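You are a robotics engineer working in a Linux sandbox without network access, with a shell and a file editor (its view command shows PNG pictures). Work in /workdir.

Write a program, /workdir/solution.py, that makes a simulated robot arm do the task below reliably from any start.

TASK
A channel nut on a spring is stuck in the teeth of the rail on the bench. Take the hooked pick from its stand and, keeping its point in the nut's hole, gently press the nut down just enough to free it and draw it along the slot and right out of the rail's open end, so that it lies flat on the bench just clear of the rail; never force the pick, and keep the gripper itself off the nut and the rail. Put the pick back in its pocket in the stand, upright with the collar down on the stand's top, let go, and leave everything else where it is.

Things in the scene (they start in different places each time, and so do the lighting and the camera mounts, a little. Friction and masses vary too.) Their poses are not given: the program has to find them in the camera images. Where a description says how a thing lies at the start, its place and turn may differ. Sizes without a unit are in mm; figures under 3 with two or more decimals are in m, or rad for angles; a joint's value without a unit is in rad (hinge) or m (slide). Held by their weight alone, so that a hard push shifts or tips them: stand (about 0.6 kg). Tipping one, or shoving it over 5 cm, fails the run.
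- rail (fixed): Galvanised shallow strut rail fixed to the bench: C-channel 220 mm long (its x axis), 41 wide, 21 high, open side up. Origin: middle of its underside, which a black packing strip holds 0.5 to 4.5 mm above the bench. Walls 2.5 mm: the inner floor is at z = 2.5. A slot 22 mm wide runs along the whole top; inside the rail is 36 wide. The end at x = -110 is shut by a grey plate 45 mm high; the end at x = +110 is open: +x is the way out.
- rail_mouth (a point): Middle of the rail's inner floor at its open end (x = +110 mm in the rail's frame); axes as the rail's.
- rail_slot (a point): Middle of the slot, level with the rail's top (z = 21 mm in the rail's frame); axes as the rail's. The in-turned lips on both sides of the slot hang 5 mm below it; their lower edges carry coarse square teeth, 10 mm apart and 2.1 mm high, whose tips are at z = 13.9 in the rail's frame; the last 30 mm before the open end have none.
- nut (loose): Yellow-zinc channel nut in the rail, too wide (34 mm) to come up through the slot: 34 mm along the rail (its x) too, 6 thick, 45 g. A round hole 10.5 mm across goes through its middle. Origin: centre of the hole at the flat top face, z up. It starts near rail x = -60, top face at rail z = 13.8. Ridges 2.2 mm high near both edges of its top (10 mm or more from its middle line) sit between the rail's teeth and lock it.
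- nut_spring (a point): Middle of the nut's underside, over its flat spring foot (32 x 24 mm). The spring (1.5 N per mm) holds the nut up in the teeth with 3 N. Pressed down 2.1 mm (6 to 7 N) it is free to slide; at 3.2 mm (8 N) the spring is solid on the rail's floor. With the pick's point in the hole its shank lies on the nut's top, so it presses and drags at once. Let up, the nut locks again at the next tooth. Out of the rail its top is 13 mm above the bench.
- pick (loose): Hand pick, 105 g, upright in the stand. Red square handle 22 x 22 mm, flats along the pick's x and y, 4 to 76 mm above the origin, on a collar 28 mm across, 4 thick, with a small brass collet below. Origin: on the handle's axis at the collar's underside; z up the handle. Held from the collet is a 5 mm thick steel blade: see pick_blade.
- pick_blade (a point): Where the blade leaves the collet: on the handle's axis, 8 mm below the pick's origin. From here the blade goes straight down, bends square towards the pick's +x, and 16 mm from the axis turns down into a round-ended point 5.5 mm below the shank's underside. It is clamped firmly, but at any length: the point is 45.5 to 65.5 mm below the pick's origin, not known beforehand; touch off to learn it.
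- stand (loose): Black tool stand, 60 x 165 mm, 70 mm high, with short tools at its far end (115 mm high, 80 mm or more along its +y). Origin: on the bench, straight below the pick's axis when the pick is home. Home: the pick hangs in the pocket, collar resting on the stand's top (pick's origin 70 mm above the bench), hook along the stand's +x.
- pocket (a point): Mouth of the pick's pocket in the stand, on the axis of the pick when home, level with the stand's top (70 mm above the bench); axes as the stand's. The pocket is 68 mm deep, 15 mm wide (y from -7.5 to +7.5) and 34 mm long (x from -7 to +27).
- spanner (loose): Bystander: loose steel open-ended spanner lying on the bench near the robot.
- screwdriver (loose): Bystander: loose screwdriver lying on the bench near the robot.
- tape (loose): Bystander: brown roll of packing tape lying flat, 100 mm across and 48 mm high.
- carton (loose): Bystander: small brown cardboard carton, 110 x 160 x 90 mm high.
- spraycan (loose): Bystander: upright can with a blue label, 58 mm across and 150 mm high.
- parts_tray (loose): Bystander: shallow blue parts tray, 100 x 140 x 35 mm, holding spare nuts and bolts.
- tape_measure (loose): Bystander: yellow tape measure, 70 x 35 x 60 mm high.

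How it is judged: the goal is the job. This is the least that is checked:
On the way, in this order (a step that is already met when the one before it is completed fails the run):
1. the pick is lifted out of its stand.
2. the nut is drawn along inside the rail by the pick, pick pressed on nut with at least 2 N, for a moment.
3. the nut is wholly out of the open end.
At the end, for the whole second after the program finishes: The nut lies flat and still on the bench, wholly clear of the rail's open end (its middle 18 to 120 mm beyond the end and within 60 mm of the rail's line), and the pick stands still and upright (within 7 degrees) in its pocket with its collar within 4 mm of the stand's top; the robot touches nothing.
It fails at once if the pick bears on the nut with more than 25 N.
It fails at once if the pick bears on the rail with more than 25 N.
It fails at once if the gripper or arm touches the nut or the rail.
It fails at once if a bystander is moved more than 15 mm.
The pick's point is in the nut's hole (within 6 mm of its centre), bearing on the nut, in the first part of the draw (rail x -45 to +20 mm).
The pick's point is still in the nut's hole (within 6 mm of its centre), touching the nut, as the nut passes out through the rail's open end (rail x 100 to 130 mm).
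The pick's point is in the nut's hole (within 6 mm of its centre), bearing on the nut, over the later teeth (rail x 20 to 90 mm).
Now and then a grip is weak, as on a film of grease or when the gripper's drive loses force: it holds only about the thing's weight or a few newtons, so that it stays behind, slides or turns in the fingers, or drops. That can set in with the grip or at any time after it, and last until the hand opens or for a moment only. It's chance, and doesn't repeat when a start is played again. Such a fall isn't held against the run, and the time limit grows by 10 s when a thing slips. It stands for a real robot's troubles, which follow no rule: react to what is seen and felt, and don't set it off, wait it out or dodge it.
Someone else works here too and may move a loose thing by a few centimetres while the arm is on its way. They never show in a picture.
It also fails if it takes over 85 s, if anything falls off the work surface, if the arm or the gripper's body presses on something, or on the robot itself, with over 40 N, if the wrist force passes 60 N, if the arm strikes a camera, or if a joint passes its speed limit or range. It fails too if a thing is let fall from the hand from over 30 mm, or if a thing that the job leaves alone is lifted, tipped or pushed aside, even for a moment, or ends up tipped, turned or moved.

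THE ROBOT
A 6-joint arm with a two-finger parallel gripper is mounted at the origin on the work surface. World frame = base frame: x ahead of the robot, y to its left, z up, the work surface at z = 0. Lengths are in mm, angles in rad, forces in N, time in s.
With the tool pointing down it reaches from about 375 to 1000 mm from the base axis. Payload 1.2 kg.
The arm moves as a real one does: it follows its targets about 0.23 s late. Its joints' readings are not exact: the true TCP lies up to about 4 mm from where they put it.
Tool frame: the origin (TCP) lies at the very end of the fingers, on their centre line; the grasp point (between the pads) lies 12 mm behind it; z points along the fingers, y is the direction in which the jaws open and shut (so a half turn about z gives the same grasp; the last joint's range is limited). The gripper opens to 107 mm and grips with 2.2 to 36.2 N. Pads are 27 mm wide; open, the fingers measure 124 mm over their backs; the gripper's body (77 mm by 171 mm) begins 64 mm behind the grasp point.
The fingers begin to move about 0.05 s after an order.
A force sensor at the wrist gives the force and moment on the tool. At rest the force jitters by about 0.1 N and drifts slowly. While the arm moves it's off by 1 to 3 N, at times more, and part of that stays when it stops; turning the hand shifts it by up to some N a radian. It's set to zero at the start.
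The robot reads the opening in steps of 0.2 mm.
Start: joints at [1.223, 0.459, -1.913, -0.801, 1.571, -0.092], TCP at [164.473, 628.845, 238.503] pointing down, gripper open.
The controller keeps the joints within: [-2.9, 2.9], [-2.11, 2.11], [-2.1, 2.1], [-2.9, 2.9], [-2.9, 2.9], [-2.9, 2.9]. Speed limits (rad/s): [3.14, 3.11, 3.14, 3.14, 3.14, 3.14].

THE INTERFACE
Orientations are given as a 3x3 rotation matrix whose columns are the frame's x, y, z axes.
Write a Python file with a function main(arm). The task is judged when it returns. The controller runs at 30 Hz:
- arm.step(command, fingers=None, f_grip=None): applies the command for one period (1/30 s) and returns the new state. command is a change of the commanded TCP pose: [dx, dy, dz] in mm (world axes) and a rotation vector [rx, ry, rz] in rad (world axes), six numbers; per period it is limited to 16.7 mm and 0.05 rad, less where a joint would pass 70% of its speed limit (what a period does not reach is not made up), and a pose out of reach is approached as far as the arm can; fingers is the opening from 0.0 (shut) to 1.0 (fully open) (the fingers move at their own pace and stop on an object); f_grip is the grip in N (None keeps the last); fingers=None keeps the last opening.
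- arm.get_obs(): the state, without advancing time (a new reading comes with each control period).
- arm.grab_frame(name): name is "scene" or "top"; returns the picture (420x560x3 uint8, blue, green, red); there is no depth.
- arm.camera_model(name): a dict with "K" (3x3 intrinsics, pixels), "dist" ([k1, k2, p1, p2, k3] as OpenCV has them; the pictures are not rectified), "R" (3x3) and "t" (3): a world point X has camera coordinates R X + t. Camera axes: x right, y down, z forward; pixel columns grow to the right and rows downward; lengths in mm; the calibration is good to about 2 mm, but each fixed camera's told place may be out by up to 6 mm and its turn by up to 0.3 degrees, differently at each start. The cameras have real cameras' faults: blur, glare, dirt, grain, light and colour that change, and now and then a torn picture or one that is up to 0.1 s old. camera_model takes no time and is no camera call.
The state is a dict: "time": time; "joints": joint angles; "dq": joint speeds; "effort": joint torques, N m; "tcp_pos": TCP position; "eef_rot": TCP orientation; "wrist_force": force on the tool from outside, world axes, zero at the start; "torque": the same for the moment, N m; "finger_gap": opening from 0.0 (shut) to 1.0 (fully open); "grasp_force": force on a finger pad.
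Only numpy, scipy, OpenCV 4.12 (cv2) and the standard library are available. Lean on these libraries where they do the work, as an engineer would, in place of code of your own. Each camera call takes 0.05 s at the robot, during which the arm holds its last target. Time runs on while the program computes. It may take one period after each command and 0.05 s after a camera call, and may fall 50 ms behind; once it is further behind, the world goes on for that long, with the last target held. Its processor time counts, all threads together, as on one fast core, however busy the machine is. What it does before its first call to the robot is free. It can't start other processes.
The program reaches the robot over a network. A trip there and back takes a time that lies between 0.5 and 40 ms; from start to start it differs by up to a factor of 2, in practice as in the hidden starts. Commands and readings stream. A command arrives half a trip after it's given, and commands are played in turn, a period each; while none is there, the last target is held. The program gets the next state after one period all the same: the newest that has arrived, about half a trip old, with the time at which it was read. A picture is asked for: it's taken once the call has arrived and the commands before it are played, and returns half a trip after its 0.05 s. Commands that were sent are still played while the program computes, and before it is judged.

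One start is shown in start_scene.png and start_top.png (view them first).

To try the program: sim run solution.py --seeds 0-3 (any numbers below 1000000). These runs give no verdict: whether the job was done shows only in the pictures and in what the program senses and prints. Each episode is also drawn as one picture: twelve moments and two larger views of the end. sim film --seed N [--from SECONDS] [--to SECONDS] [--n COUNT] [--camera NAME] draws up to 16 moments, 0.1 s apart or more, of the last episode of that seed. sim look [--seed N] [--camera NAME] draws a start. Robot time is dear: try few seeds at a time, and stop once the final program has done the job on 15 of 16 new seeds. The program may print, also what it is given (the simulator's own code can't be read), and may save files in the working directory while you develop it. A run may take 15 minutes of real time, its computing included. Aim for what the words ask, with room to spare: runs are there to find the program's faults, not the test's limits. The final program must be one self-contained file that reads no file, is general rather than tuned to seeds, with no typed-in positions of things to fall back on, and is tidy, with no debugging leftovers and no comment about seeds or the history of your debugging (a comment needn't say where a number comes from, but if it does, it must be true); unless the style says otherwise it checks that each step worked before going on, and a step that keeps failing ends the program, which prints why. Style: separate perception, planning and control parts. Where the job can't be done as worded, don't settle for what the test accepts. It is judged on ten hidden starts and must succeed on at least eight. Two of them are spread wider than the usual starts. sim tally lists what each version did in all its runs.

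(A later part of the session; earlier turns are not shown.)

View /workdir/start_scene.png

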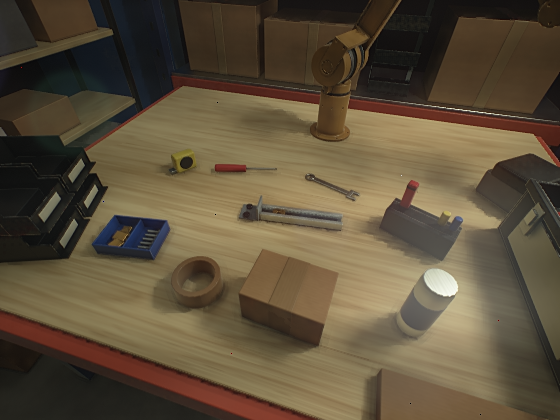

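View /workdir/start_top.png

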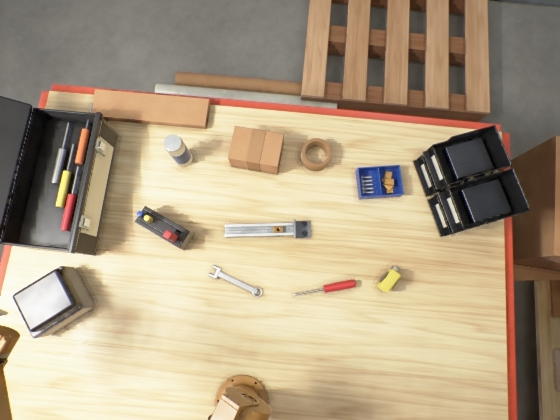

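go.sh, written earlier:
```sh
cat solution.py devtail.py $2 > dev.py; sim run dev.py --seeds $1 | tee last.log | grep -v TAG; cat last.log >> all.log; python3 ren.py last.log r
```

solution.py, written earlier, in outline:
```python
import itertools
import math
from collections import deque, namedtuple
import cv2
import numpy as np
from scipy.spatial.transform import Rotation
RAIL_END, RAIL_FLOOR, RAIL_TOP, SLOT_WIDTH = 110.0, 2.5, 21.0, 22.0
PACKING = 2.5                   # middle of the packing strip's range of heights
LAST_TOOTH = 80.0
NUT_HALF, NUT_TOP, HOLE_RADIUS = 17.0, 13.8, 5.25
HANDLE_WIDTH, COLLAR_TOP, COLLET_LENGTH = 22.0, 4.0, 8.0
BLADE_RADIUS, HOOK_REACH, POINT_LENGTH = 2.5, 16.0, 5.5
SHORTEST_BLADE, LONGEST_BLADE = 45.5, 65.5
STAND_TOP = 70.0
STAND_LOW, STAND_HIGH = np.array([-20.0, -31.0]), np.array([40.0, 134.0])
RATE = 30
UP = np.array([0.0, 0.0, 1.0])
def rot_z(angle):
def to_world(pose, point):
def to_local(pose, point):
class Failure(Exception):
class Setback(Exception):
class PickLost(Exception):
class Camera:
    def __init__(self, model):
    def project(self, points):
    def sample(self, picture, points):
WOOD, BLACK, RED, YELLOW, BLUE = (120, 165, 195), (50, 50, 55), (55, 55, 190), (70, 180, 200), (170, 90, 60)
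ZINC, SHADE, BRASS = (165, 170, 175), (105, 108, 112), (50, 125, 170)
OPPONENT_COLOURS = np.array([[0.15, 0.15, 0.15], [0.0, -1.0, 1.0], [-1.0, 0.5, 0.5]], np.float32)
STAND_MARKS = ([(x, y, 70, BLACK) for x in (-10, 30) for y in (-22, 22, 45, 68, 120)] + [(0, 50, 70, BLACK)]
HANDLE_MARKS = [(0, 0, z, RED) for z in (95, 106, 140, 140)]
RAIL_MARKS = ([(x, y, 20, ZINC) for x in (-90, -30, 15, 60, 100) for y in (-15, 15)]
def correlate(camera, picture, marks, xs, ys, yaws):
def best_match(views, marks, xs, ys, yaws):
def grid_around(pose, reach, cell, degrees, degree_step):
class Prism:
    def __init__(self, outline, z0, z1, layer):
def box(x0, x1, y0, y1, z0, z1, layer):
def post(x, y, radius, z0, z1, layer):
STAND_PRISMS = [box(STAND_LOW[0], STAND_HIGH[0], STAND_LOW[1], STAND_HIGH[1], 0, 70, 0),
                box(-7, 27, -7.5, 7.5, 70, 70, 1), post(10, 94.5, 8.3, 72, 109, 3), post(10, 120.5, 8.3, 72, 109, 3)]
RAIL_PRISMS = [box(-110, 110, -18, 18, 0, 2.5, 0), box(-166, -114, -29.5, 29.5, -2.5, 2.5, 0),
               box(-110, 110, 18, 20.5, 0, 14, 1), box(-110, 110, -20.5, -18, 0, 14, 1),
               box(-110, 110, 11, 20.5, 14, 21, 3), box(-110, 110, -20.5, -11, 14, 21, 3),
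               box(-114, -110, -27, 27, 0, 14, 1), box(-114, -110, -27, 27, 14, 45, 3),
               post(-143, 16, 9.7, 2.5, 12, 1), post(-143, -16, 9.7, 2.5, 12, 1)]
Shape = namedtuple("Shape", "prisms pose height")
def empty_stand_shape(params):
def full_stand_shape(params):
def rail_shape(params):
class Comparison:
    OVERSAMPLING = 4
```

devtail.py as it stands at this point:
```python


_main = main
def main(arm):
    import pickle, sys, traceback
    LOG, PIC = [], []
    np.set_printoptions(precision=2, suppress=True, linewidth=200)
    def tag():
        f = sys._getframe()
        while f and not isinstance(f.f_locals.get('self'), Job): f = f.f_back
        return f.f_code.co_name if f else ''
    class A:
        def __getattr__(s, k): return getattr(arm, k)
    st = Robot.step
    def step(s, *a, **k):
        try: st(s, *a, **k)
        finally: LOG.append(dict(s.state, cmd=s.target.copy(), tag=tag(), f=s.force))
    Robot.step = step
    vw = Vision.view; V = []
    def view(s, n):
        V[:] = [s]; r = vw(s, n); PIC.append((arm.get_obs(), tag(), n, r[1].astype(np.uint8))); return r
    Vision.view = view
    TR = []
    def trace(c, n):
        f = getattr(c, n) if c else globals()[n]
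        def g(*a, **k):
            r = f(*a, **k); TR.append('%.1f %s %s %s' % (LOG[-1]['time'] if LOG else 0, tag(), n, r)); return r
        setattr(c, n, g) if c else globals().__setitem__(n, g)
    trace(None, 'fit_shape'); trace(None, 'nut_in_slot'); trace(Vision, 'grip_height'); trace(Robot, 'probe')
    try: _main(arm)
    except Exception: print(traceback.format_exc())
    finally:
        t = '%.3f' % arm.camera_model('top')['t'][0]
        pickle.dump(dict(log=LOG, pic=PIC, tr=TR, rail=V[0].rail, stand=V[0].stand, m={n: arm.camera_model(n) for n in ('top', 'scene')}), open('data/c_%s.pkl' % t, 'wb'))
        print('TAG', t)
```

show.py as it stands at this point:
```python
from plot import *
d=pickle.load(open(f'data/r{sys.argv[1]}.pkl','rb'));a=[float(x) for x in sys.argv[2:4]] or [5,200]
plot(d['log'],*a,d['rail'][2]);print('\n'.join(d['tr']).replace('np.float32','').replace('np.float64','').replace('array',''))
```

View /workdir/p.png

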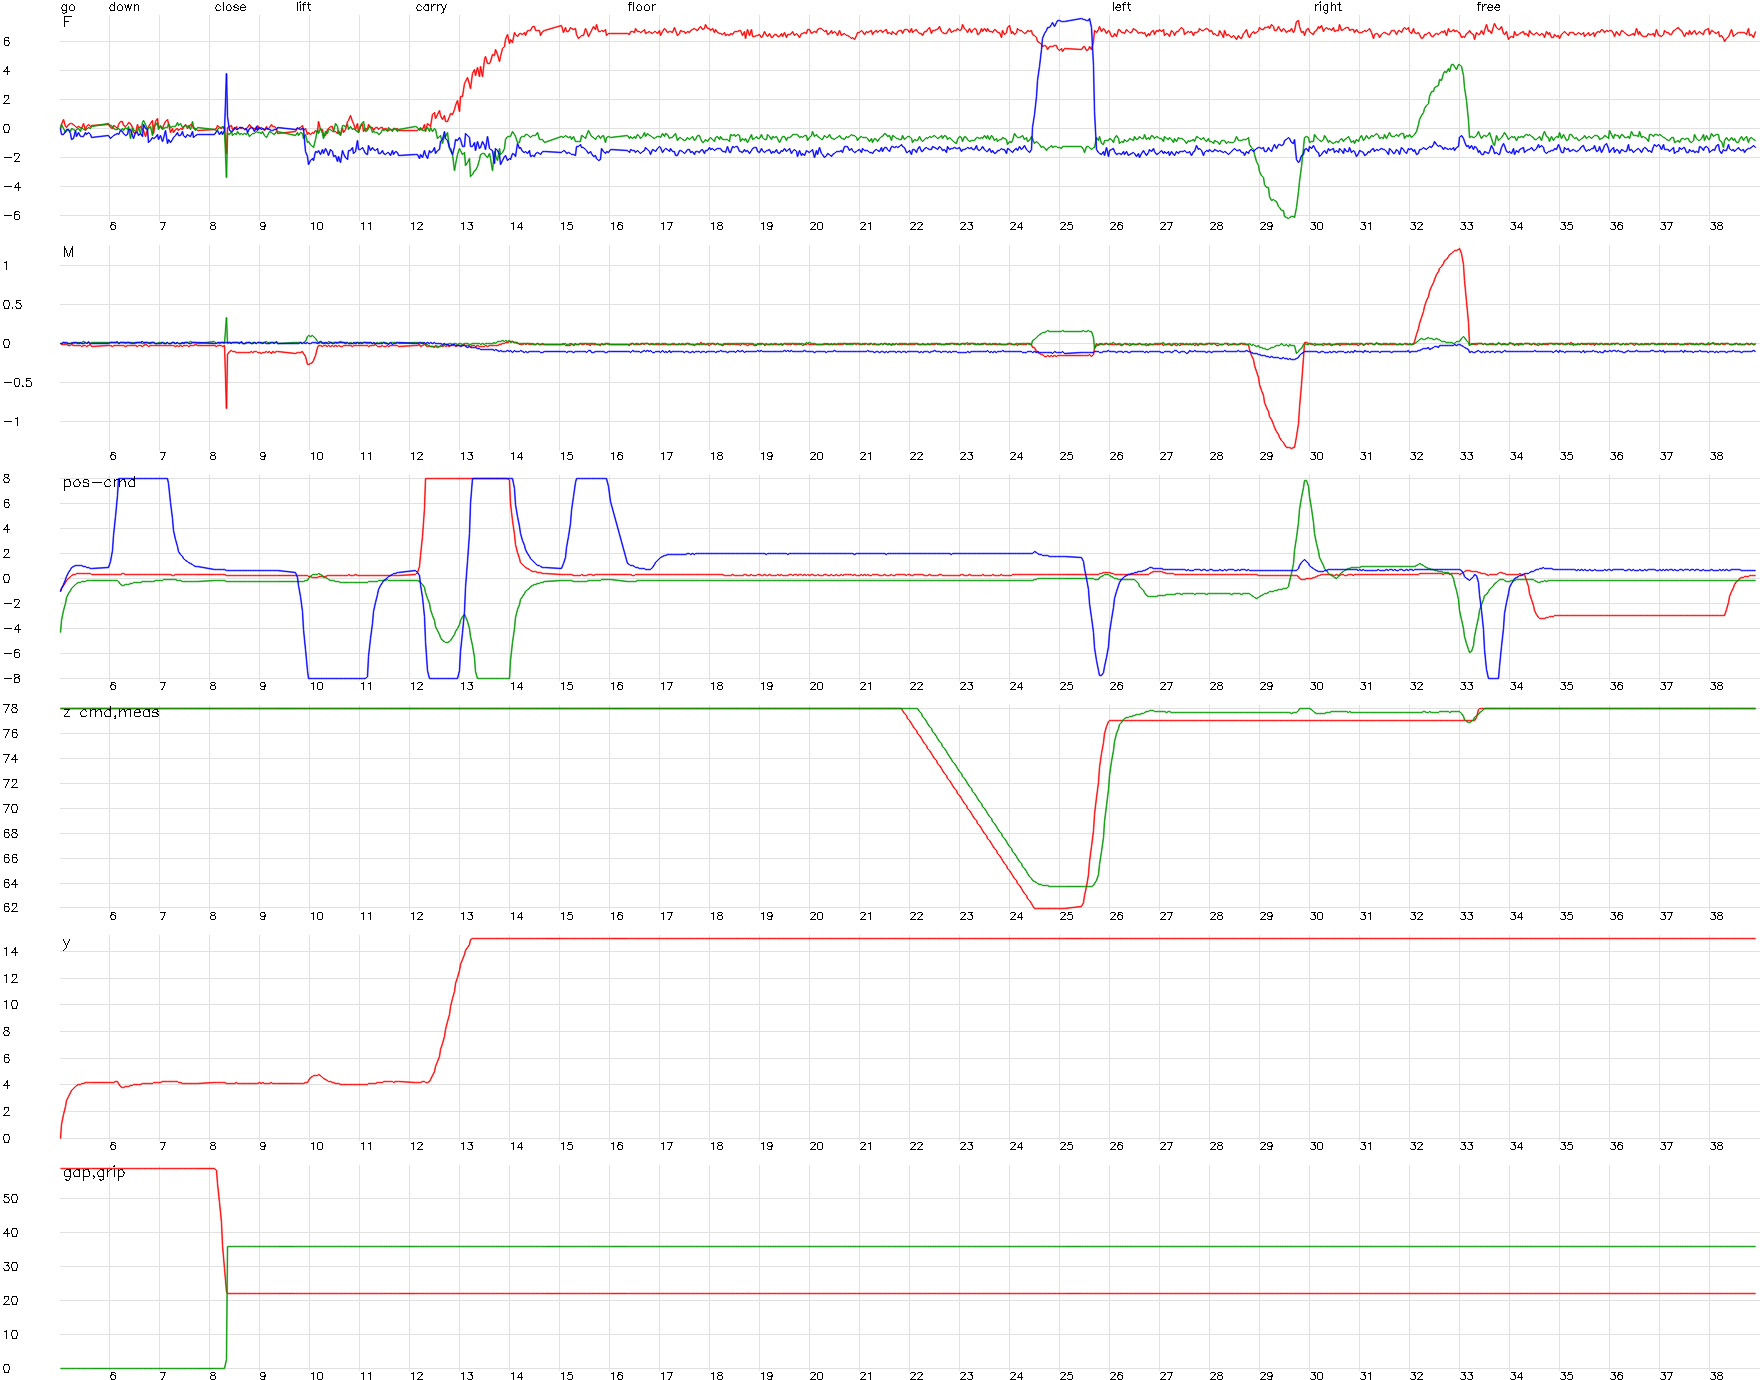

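```bash
cd /workdir; ls data; python3 - <<'E'
s=open('devtail.py').read()
s=s.replace("    try: _main(arm)","    M = {n: arm.camera_model(n) for n in ('top', 'scene')}\n    try: _main(arm)").replace("arm.camera_model('top')['t']","M['top']['t']").replace("m={n: arm.camera_model(n) for n in ('top', 'scene')}","m=M")
open('devtail.py','w').write(s)
E
sim film --seed 1 --from 10 --to 47.5 --n 16 --camera scene
```

```text
e1.pkl
e2.pkl
s0.pkl
s1.pkl
s10.pkl
s11.pkl
s2.pkl
s3.pkl
s4.pkl
s5.pkl
s6.pkl
s7.pkl
s8.pkl
s9.pkl
picture: /workdir/pics/part_0_1.png
```

View /workdir/pics/part_0_1.png

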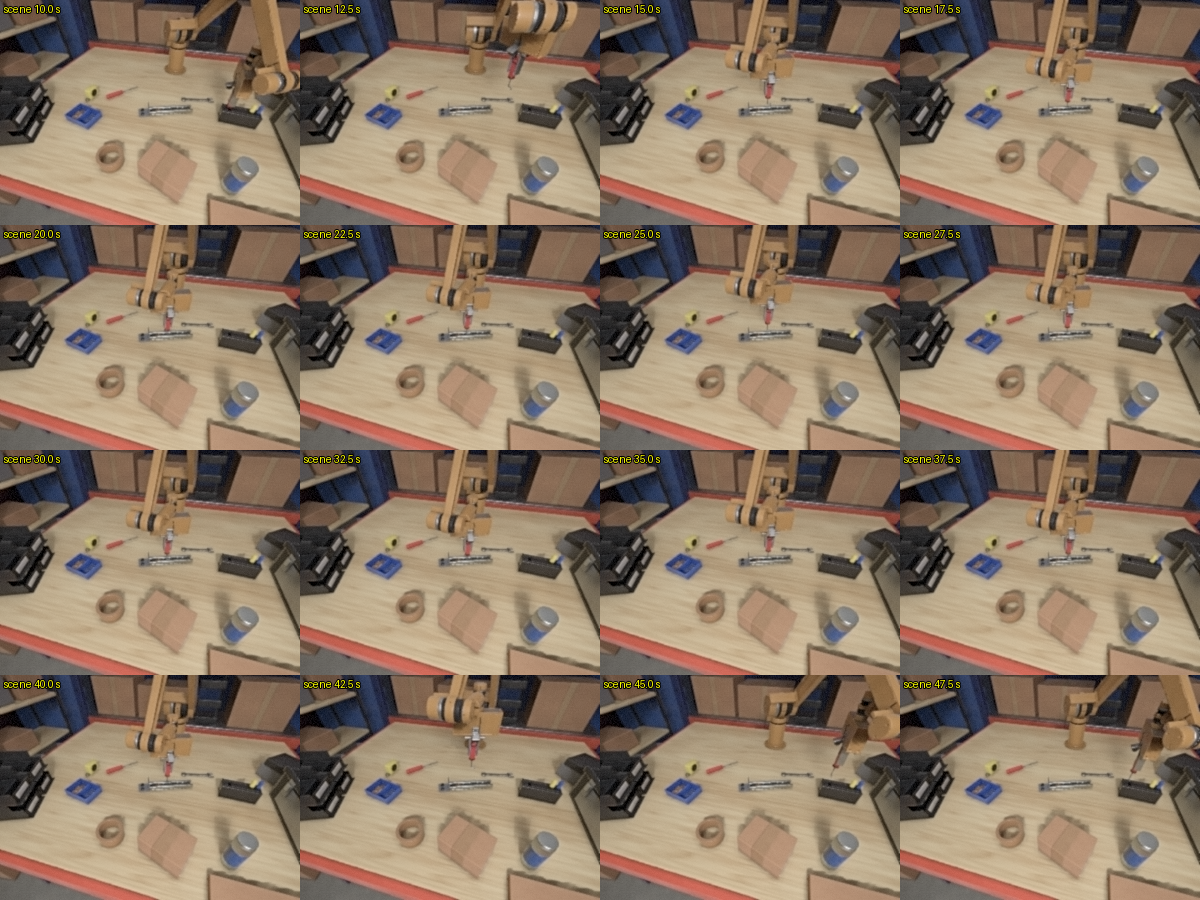

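```bash
cd /workdir; bash go.sh 9; python3 show.py 9
```

View /workdir/p.png

```text
seed 9: stopped at 67.61 s: the force at the wrist passed 60 N (67.61 s, 1.33 s of it while the program computed)
  peaks (forces smoothed over 0.04 s; joint_speed as a share of its limit): {'wrist_N': 60.63, 'joint_speed': 0.56}
  printed:
     11.4 s: pick lifted
     29.0 s: point in the hole, blade about 55 mm long
     41.4 s: the nut is no longer under the pick; taking a fresh grip at the stand
     64.2 s: pick lifted
seed 9 drawn, picture: /workdir/pics/film_16_9.png
1 run
0.0 retry nut_in_slot ((-59.0), (0.09801788))
0.0 retry fit_shape (([509.1 , -67.42,   1.33, -56.68]), (0.73725927))
0.0 retry nut_in_slot ((-61.0), (0.12919182))
0.0 retry fit_shape (([504.82, -65.52,   1.33, -59.49]), (0.7587241))
0.0 retry fit_shape (([542.58, 122.8 ,  -0.42,   1.43,   2.18]), (0.7963959))
0.0 retry fit_shape (([532.82, 123.68,  -0.42,   1.54,  -0.42]), (0.5838573))
5.2 grip_pick fit_shape (([532.49, 123.94,  -0.42,   1.91,  -0.51]), (0.56175333))
7.5 grip_pick fit_shape (([532.39, 123.76,  -0.42]), (0.45748198))
11.4 slid_down grip_height 14.365371429390429
13.7 touch_off nut_in_slot ((-59.0), (0.08977543))
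13.7 slid_down grip_height 20.29110236968057
19.1 touch_off probe [500.85 -90.64  79.78]
20.9 touch_off probe [491.9  -88.42  81.14]
22.9 touch_off probe [508.66 -92.55  81.15]
26.2 enter_hole probe [ 495.46 -109.68   81.15]
29.0 enter_hole probe [ 486.81 -144.23   85.8 ]
43.3 slid_down grip_height 23.46817175228029
45.6 return_pick fit_shape (([532.53, 123.88,  -0.42]), (0.5151595))
45.6 slid_down grip_height 22.407760782945903
50.0 return_pick probe None
51.0 return_pick probe None
52.0 centre_in_pocket probe [541.01 126.9  109.76]
53.7 centre_in_pocket probe [536.84 117.67 109.77]
55.8 return_pick probe [538.88 122.32  95.42]
58.0 grip_pick fit_shape (([532.04, 123.9 ,  -0.42,   1.4 ,  -0.53]), (0.52476525))
60.4 grip_pick fit_shape (([531.97, 123.7 ,  -0.42]), (0.4323871))
64.2 slid_down grip_height 17.353267325684943
66.5 touch_off nut_in_slot ((-1.0), (0.0071122535))
66.5 slid_down grip_height 18.290660001917246
```

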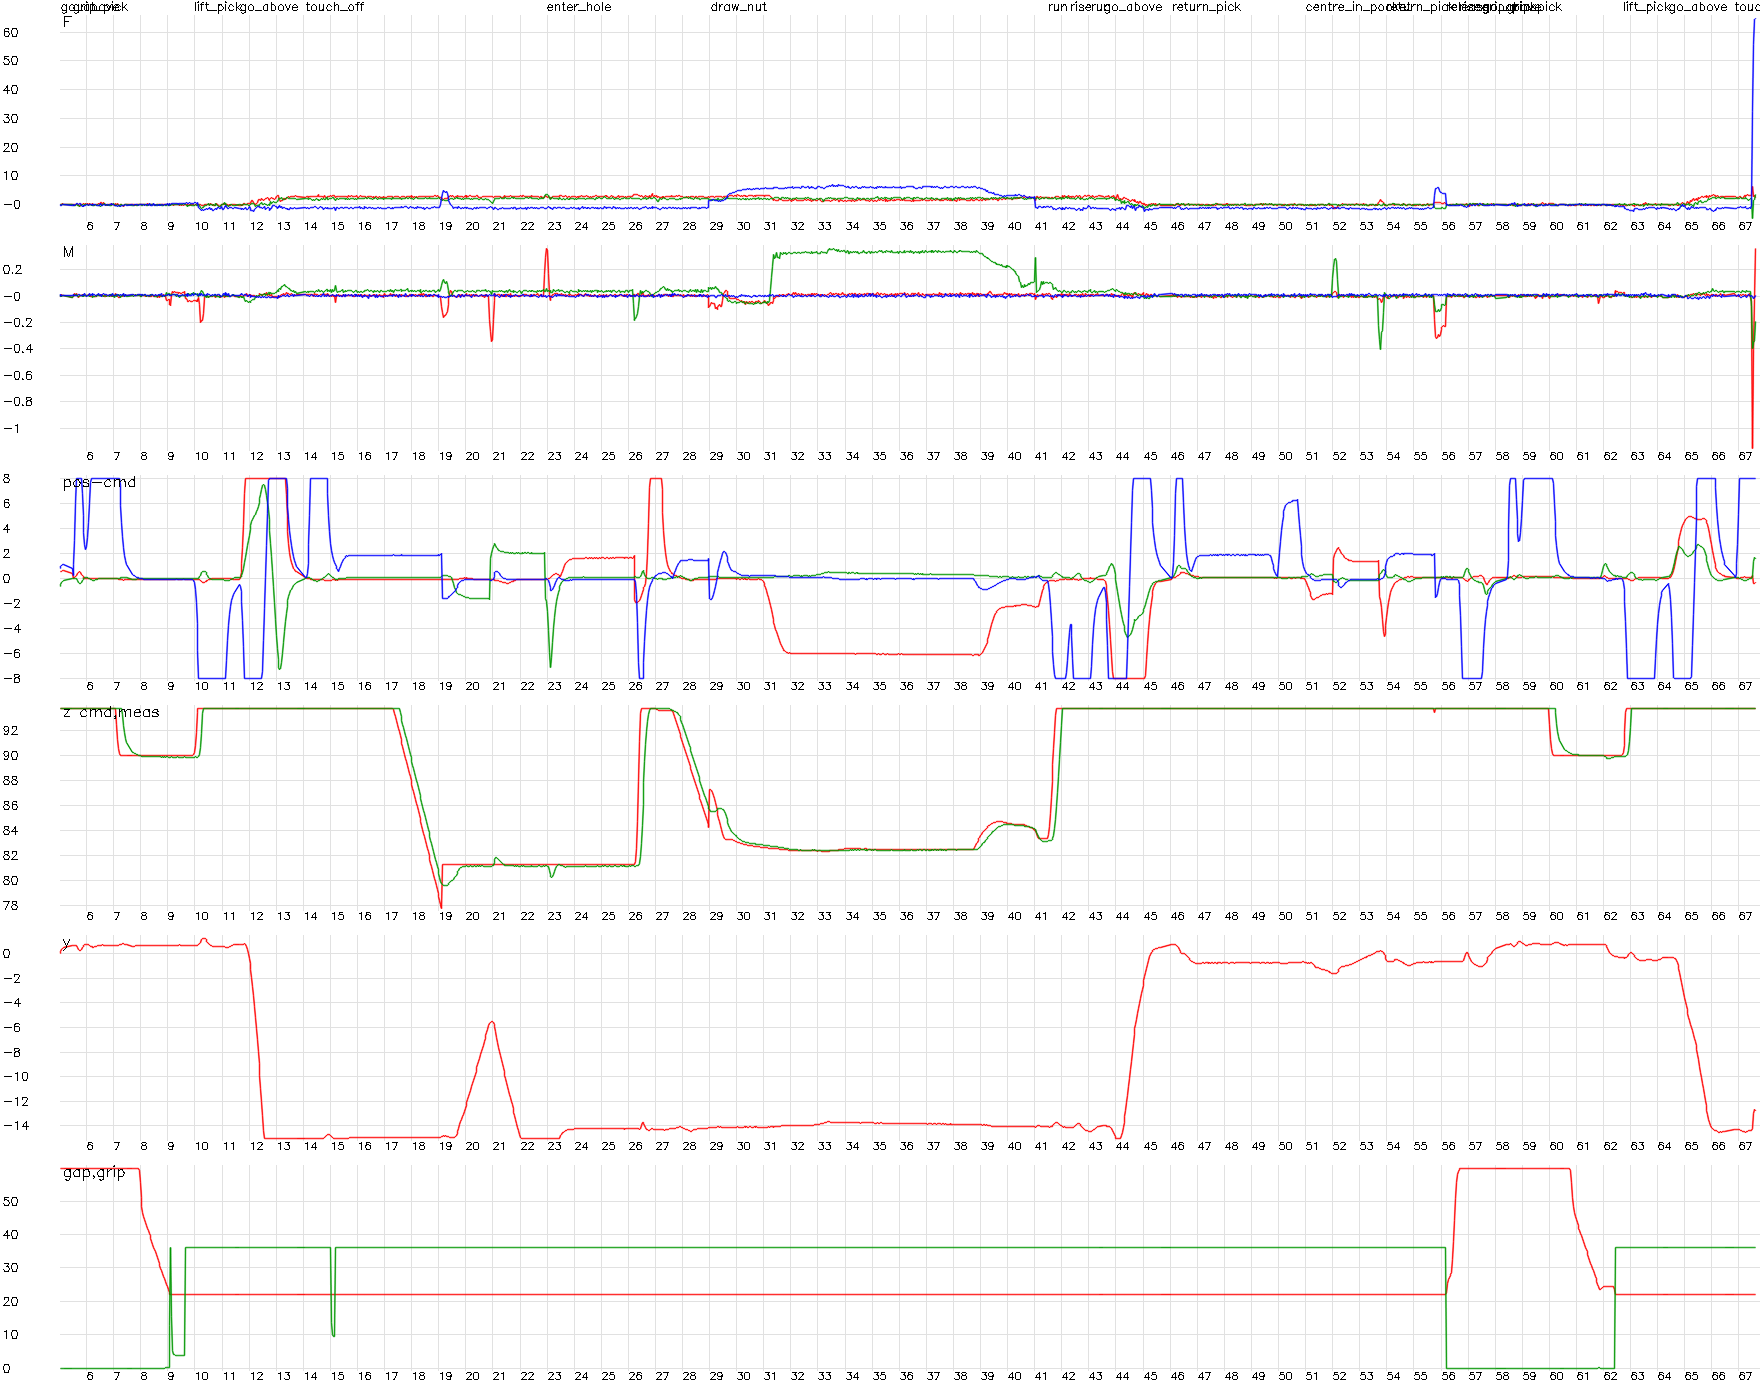

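```bash
cd /workdir; cat > tab.py <<'E'
import pickle,sys
from solution import *
np.set_printoptions(precision=2,suppress=True,linewidth=200)
d=pickle.load(open(f'data/r{sys.argv[1]}.pkl','rb'))
for r in sys.argv[2:]:
    a,b,n=map(float,r.split(':'))
    for o in [o for o in d['log'] if a<=o['time']<=b][::int(n)]:print('%.2f'%o['time'],o['tag'][:6],to_local(d['rail'],o['tcp_pos']),'cz %.2f'%o['cmd'][2],o['f']@rot_z(d['rail'][2]),'%.1f %.1f'%(o['finger_gap']*107,o['grasp_force']))
    print()
E
python3 tab.py 9 8.8:9.7:2 14.85:15.3:1 18.95:19.4:1 28.8:31.6:3 39.5:41.5:2
python3 - <<'E'
import pickle
from solution import *
d=pickle.load(open('data/r9.pkl','rb'));T=[]
for o,t,n,im in d['pic']:
    if n=='scene':T.append(cv2.putText(cv2.resize(im[110:270,250:410],None,fx=3,fy=3,interpolation=cv2.INTER_CUBIC),'%.1f'%o['time'],(5,20),0,.7,(255,255,255),2))
cv2.imwrite('z.png',np.vstack([np.hstack(T[1:5]),np.hstack(T[6:10])]))
E
```

View /workdir/z.png

```text
8.81 grip_p [191.35  15.74  89.89] cz 90.00 [ 0.04 -0.05  0.16] 28.3 0.0
8.88 grip_p [191.34  15.73  89.89] cz 90.00 [ 0.02 -0.02 -0.04] 26.8 0.0
8.94 grip_p [191.34  15.69  89.89] cz 90.00 [-0.08 -0.17  0.14] 25.1 0.1
9.01 grip_p [191.35  15.69  89.87] cz 90.00 [-0.07 -0.13 -0.16] 23.5 0.1
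9.07 grip_p [191.36  15.7   89.87] cz 90.00 [-0.04 -0.28  0.46] 22.0 12.6
9.14 grip_p [191.36  15.7   89.88] cz 90.00 [-0.04  0.02  0.53] 22.0 15.3
9.21 grip_p [191.36  15.73  89.87] cz 90.00 [-0.02  0.08  0.63] 22.0 4.2
9.28 grip_p [191.35  15.71  89.87] cz 90.00 [-0.03  0.09  0.39] 22.0 3.9
9.34 grip_p [191.36  15.73  89.88] cz 90.00 [-0.01  0.08  0.53] 22.0 3.9
9.41 grip_p [191.35  15.73  89.87] cz 90.00 [0.01 0.06 0.47] 22.0 3.9
9.47 grip_p [191.36  15.72  89.87] cz 90.00 [0.02 0.06 0.33] 22.0 3.9
9.54 grip_p [191.36  15.72  89.87] cz 90.00 [0.01 0.07 0.36] 22.0 3.9
9.61 grip_p [191.35  15.73  89.88] cz 90.00 [-0.01  0.11  0.4 ] 22.0 3.9
9.68 grip_p [191.36  15.73  89.87] cz 90.00 [-0.01 -0.11  0.66] 22.0 36.0

14.88 touch_ [-24.97   0.28 121.05] cz 112.00 [-0.19  0.   -0.81] 22.0 36.0
14.91 touch_ [-24.97   0.31 118.77] cz 112.00 [-0.13  0.04 -1.3 ] 22.0 36.0
14.94 touch_ [-24.96   0.33 117.01] cz 112.00 [-0.16  0.01 -1.4 ] 22.0 36.0
14.97 touch_ [-24.97   0.29 115.71] cz 112.00 [-0.12 -0.05 -1.37] 22.0 36.0
15.01 touch_ [-24.97   0.22 114.8 ] cz 112.00 [-0.18 -0.02 -1.25] 22.0 36.0
15.04 touch_ [-24.96   0.14 114.19] cz 112.00 [-0.11 -0.03 -1.26] 22.0 13.6
15.07 touch_ [-24.95   0.08 113.76] cz 112.00 [-0.18  0.01 -1.25] 22.0 10.2
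15.11 touch_ [-24.95   0.01 113.46] cz 112.00 [-0.13 -0.04 -0.99] 22.0 9.5
15.14 touch_ [-24.96  -0.04 113.25] cz 112.00 [-0.15 -0.02 -0.87] 22.0 9.3
15.18 touch_ [-24.96  -0.11 113.04] cz 112.00 [-0.32 -0.21 -1.82] 22.0 36.0
15.21 touch_ [-24.94  -0.11 112.9 ] cz 112.00 [-0.16 -0.01 -0.82] 22.0 36.0
15.24 touch_ [-24.94  -0.11 112.76] cz 112.00 [-0.17 -0.03 -0.95] 22.0 36.0
15.28 touch_ [-24.96  -0.1  112.65] cz 112.00 [-0.1  -0.   -1.01] 22.0 36.0

18.98 touch_ [-24.91   0.06  80.84] cz 79.00 [0.01 0.03 0.31] 22.0 36.0
19.01 touch_ [-24.91   0.05  80.52] cz 78.70 [-0.01  0.02  0.15] 22.0 36.0
19.04 touch_ [-24.92   0.05  80.23] cz 78.40 [0.05 0.02 0.07] 22.0 36.0
19.07 touch_ [-24.93   0.05  79.94] cz 78.10 [-0.02 -0.03  1.12] 22.0 36.0
19.11 touch_ [-24.93   0.12  79.78] cz 77.80 [-0.14 -0.29  3.43] 22.0 36.0
19.14 touch_ [-24.93   0.17  79.67] cz 81.28 [-0.25 -0.5   5.15] 22.0 36.0
19.18 touch_ [-24.92   0.2   79.62] cz 81.28 [-0.31 -0.62  6.03] 22.0 36.0
19.21 touch_ [-24.92   0.19  79.61] cz 81.28 [-0.21 -0.57  5.66] 22.0 36.0
19.24 touch_ [-24.92   0.2   79.6 ] cz 81.28 [-0.21 -0.59  5.48] 22.0 36.0
19.27 touch_ [-24.93   0.19  79.61] cz 81.28 [-0.25 -0.53  5.64] 22.0 36.0
19.31 touch_ [-24.91   0.18  79.63] cz 81.28 [-0.16 -0.46  4.88] 22.0 36.0
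19.34 touch_ [-24.91   0.15  79.68] cz 81.28 [ 0.02 -0.25  3.79] 22.0 36.0
19.38 touch_ [-24.93   0.13  79.76] cz 81.28 [ 0.06 -0.06  2.68] 22.0 36.0

28.81 enter_ [-80.33   0.81  86.84] cz 85.44 [-0.01 -0.02  0.02] 22.0 36.0
28.91 enter_ [-80.34   0.82  86.15] cz 84.74 [ 0.04  0.04 -0.02] 22.0 36.0
29.01 enter_ [-80.33   0.9   85.66] cz 87.30 [-0.06 -0.33  2.46] 22.0 36.0
29.11 draw_n [-80.32   0.88  85.52] cz 87.05 [-0.09 -0.23  2.77] 22.0 36.0
29.21 draw_n [-80.32   0.91  85.56] cz 86.22 [-0.12 -0.39  2.7 ] 22.0 36.0
29.31 draw_n [-80.32   0.94  85.74] cz 85.30 [-0.05 -0.36  2.53] 22.0 36.0
29.41 draw_n [-80.32   0.93  85.74] cz 84.37 [ 0.05 -0.33  2.34] 22.0 36.0
29.51 draw_n [-80.36   0.88  85.64] cz 83.54 [0.15 0.05 2.48] 22.0 36.0
29.61 draw_n [-80.36   0.88  85.15] cz 83.30 [0.23 0.15 3.47] 22.0 36.0
29.71 draw_n [-80.39   0.9   84.42] cz 83.30 [0.34 0.01 4.53] 22.0 36.0
29.81 draw_n [-80.39   0.9   83.93] cz 83.30 [ 0.35 -0.1   5.16] 22.0 36.0
29.91 draw_n [-80.39   0.91  83.69] cz 83.18 [ 0.33 -0.08  5.49] 22.0 36.0
30.01 draw_n [-80.39   0.92  83.49] cz 83.08 [ 0.38 -0.12  5.81] 22.0 36.0
30.11 draw_n [-80.41   0.91  83.31] cz 83.00 [ 0.36 -0.15  6.  ] 22.0 36.0
30.21 draw_n [-80.4    0.92  83.16] cz 82.94 [ 0.37 -0.21  6.28] 22.0 36.0
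30.31 draw_n [-80.41   0.93  83.06] cz 82.89 [ 0.38 -0.27  6.49] 22.0 36.0
30.41 draw_n [-80.41   0.91  83.01] cz 82.84 [ 0.37 -0.25  6.62] 22.0 36.0
30.51 draw_n [-80.41   0.93  82.99] cz 82.80 [ 0.39 -0.21  6.51] 22.0 36.0
30.61 draw_n [-80.41   0.92  82.94] cz 82.76 [ 0.42 -0.21  6.69] 22.0 36.0
30.71 draw_n [-80.41   0.93  82.88] cz 82.72 [ 0.37 -0.2   6.89] 22.0 36.0
30.81 draw_n [-80.39   0.9   82.88] cz 82.70 [ 0.36 -0.16  6.63] 22.0 36.0
30.91 draw_n [-80.43   0.9   82.85] cz 82.66 [ 0.4  -0.23  6.79] 22.0 36.0
31.01 draw_n [-80.42   0.92  82.82] cz 82.64 [ 0.33 -0.16  6.78] 22.0 36.0
31.11 draw_n [-80.41   0.9   82.79] cz 82.61 [ 0.38 -0.22  6.82] 22.0 36.0
31.21 draw_n [-80.39   0.92  82.78] cz 82.59 [ 0.31 -0.27  6.79] 22.0 36.0
31.31 draw_n [-80.21   0.93  82.72] cz 82.56 [-0.74 -0.24  6.66] 22.0 36.0
31.41 draw_n [-79.62   0.96  82.73] cz 82.54 [-0.98 -0.08  7.11] 22.0 36.0
31.51 draw_n [-78.51   0.98  82.68] cz 82.53 [-1.01 -0.04  7.03] 22.0 36.0

39.51 draw_n [94.68  0.97 84.02] cz 84.66 [-0.84  0.04  4.82] 22.0 36.0
39.58 draw_n [95.62  0.97 84.13] cz 84.68 [-0.8   0.03  4.75] 22.0 36.0
39.64 draw_n [96.48  0.97 84.23] cz 84.70 [-0.8   0.04  4.75] 22.0 36.0
39.71 draw_n [97.24  0.96 84.33] cz 84.72 [-0.79  0.03  4.3 ] 22.0 36.0
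39.77 draw_n [97.99  0.94 84.4 ] cz 84.71 [-0.78  0.02  4.16] 22.0 36.0
39.84 draw_n [98.71  0.96 84.44] cz 84.67 [-0.75  0.04  4.1 ] 22.0 36.0
39.91 draw_n [99.4   0.96 84.47] cz 84.64 [-0.71  0.05  3.99] 22.0 36.0
39.98 draw_n [100.08   0.97  84.45] cz 84.59 [-0.7   0.02  4.26] 22.0 36.0
40.04 draw_n [100.76   0.96  84.48] cz 84.56 [-0.74  0.01  4.24] 22.0 36.0
40.11 draw_n [101.45   0.95  84.47] cz 84.53 [-0.71  0.02  4.31] 22.0 36.0
40.17 draw_n [102.11   0.97  84.44] cz 84.52 [-0.64 -0.01  4.4 ] 22.0 36.0
40.24 draw_n [102.81   0.95  84.43] cz 84.50 [-0.59  0.04  4.28] 22.0 36.0
40.31 draw_n [103.48   0.93  84.43] cz 84.49 [-0.55  0.04  4.71] 22.0 36.0
40.38 draw_n [104.16   0.95  84.41] cz 84.49 [-0.47 -0.    4.4 ] 22.0 36.0
40.44 draw_n [104.86   0.95  84.4 ] cz 84.49 [-0.28 -0.03  4.62] 22.0 36.0
40.51 draw_n [105.57   0.93  84.37] cz 84.49 [-0.09  0.04  4.39] 22.0 36.0
40.58 draw_n [106.27   0.94  84.37] cz 84.47 [-0.11  0.02  4.17] 22.0 36.0
40.64 draw_n [106.92   0.96  84.35] cz 84.44 [-0.18 -0.02  4.23] 22.0 36.0
40.71 draw_n [107.58   0.95  84.34] cz 84.40 [-0.15  0.05  3.67] 22.0 36.0
40.77 draw_n [108.21   0.98  84.3 ] cz 84.32 [-0.21  0.01  3.63] 22.0 36.0
40.84 draw_n [108.83   0.95  84.27] cz 84.24 [-0.24  0.05  3.68] 22.0 36.0
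40.91 draw_n [109.47   0.96  84.21] cz 84.16 [-0.24  0.06  3.5 ] 22.0 36.0
40.98 draw_n [110.12   0.96  84.16] cz 84.07 [-0.28  0.02  3.67] 22.0 36.0
41.04 draw_n [110.71   0.92  84.04] cz 84.00 [-1.   -0.11  0.26] 22.0 36.0
41.11 draw_n [111.42   1.03  83.67] cz 83.56 [ 0.03  0.03 -0.22] 22.0 36.0
41.17 draw_n [112.09   1.03  83.37] cz 83.32 [-0.02  0.01  0.44] 22.0 36.0
41.24 draw_n [112.75   0.98  83.18] cz 83.32 [-0.28  0.01  0.28] 22.0 36.0
41.31 draw_n [113.23   0.95  83.13] cz 83.32 [-0.27 -0.    0.63] 22.0 36.0
41.38 draw_n [113.52   0.94  83.13] cz 83.32 [-0.21  0.03  0.34] 22.0 36.0
41.44 draw_n [113.68   0.93  83.15] cz 83.32 [-0.24  0.06  0.56] 22.0 36.0
```

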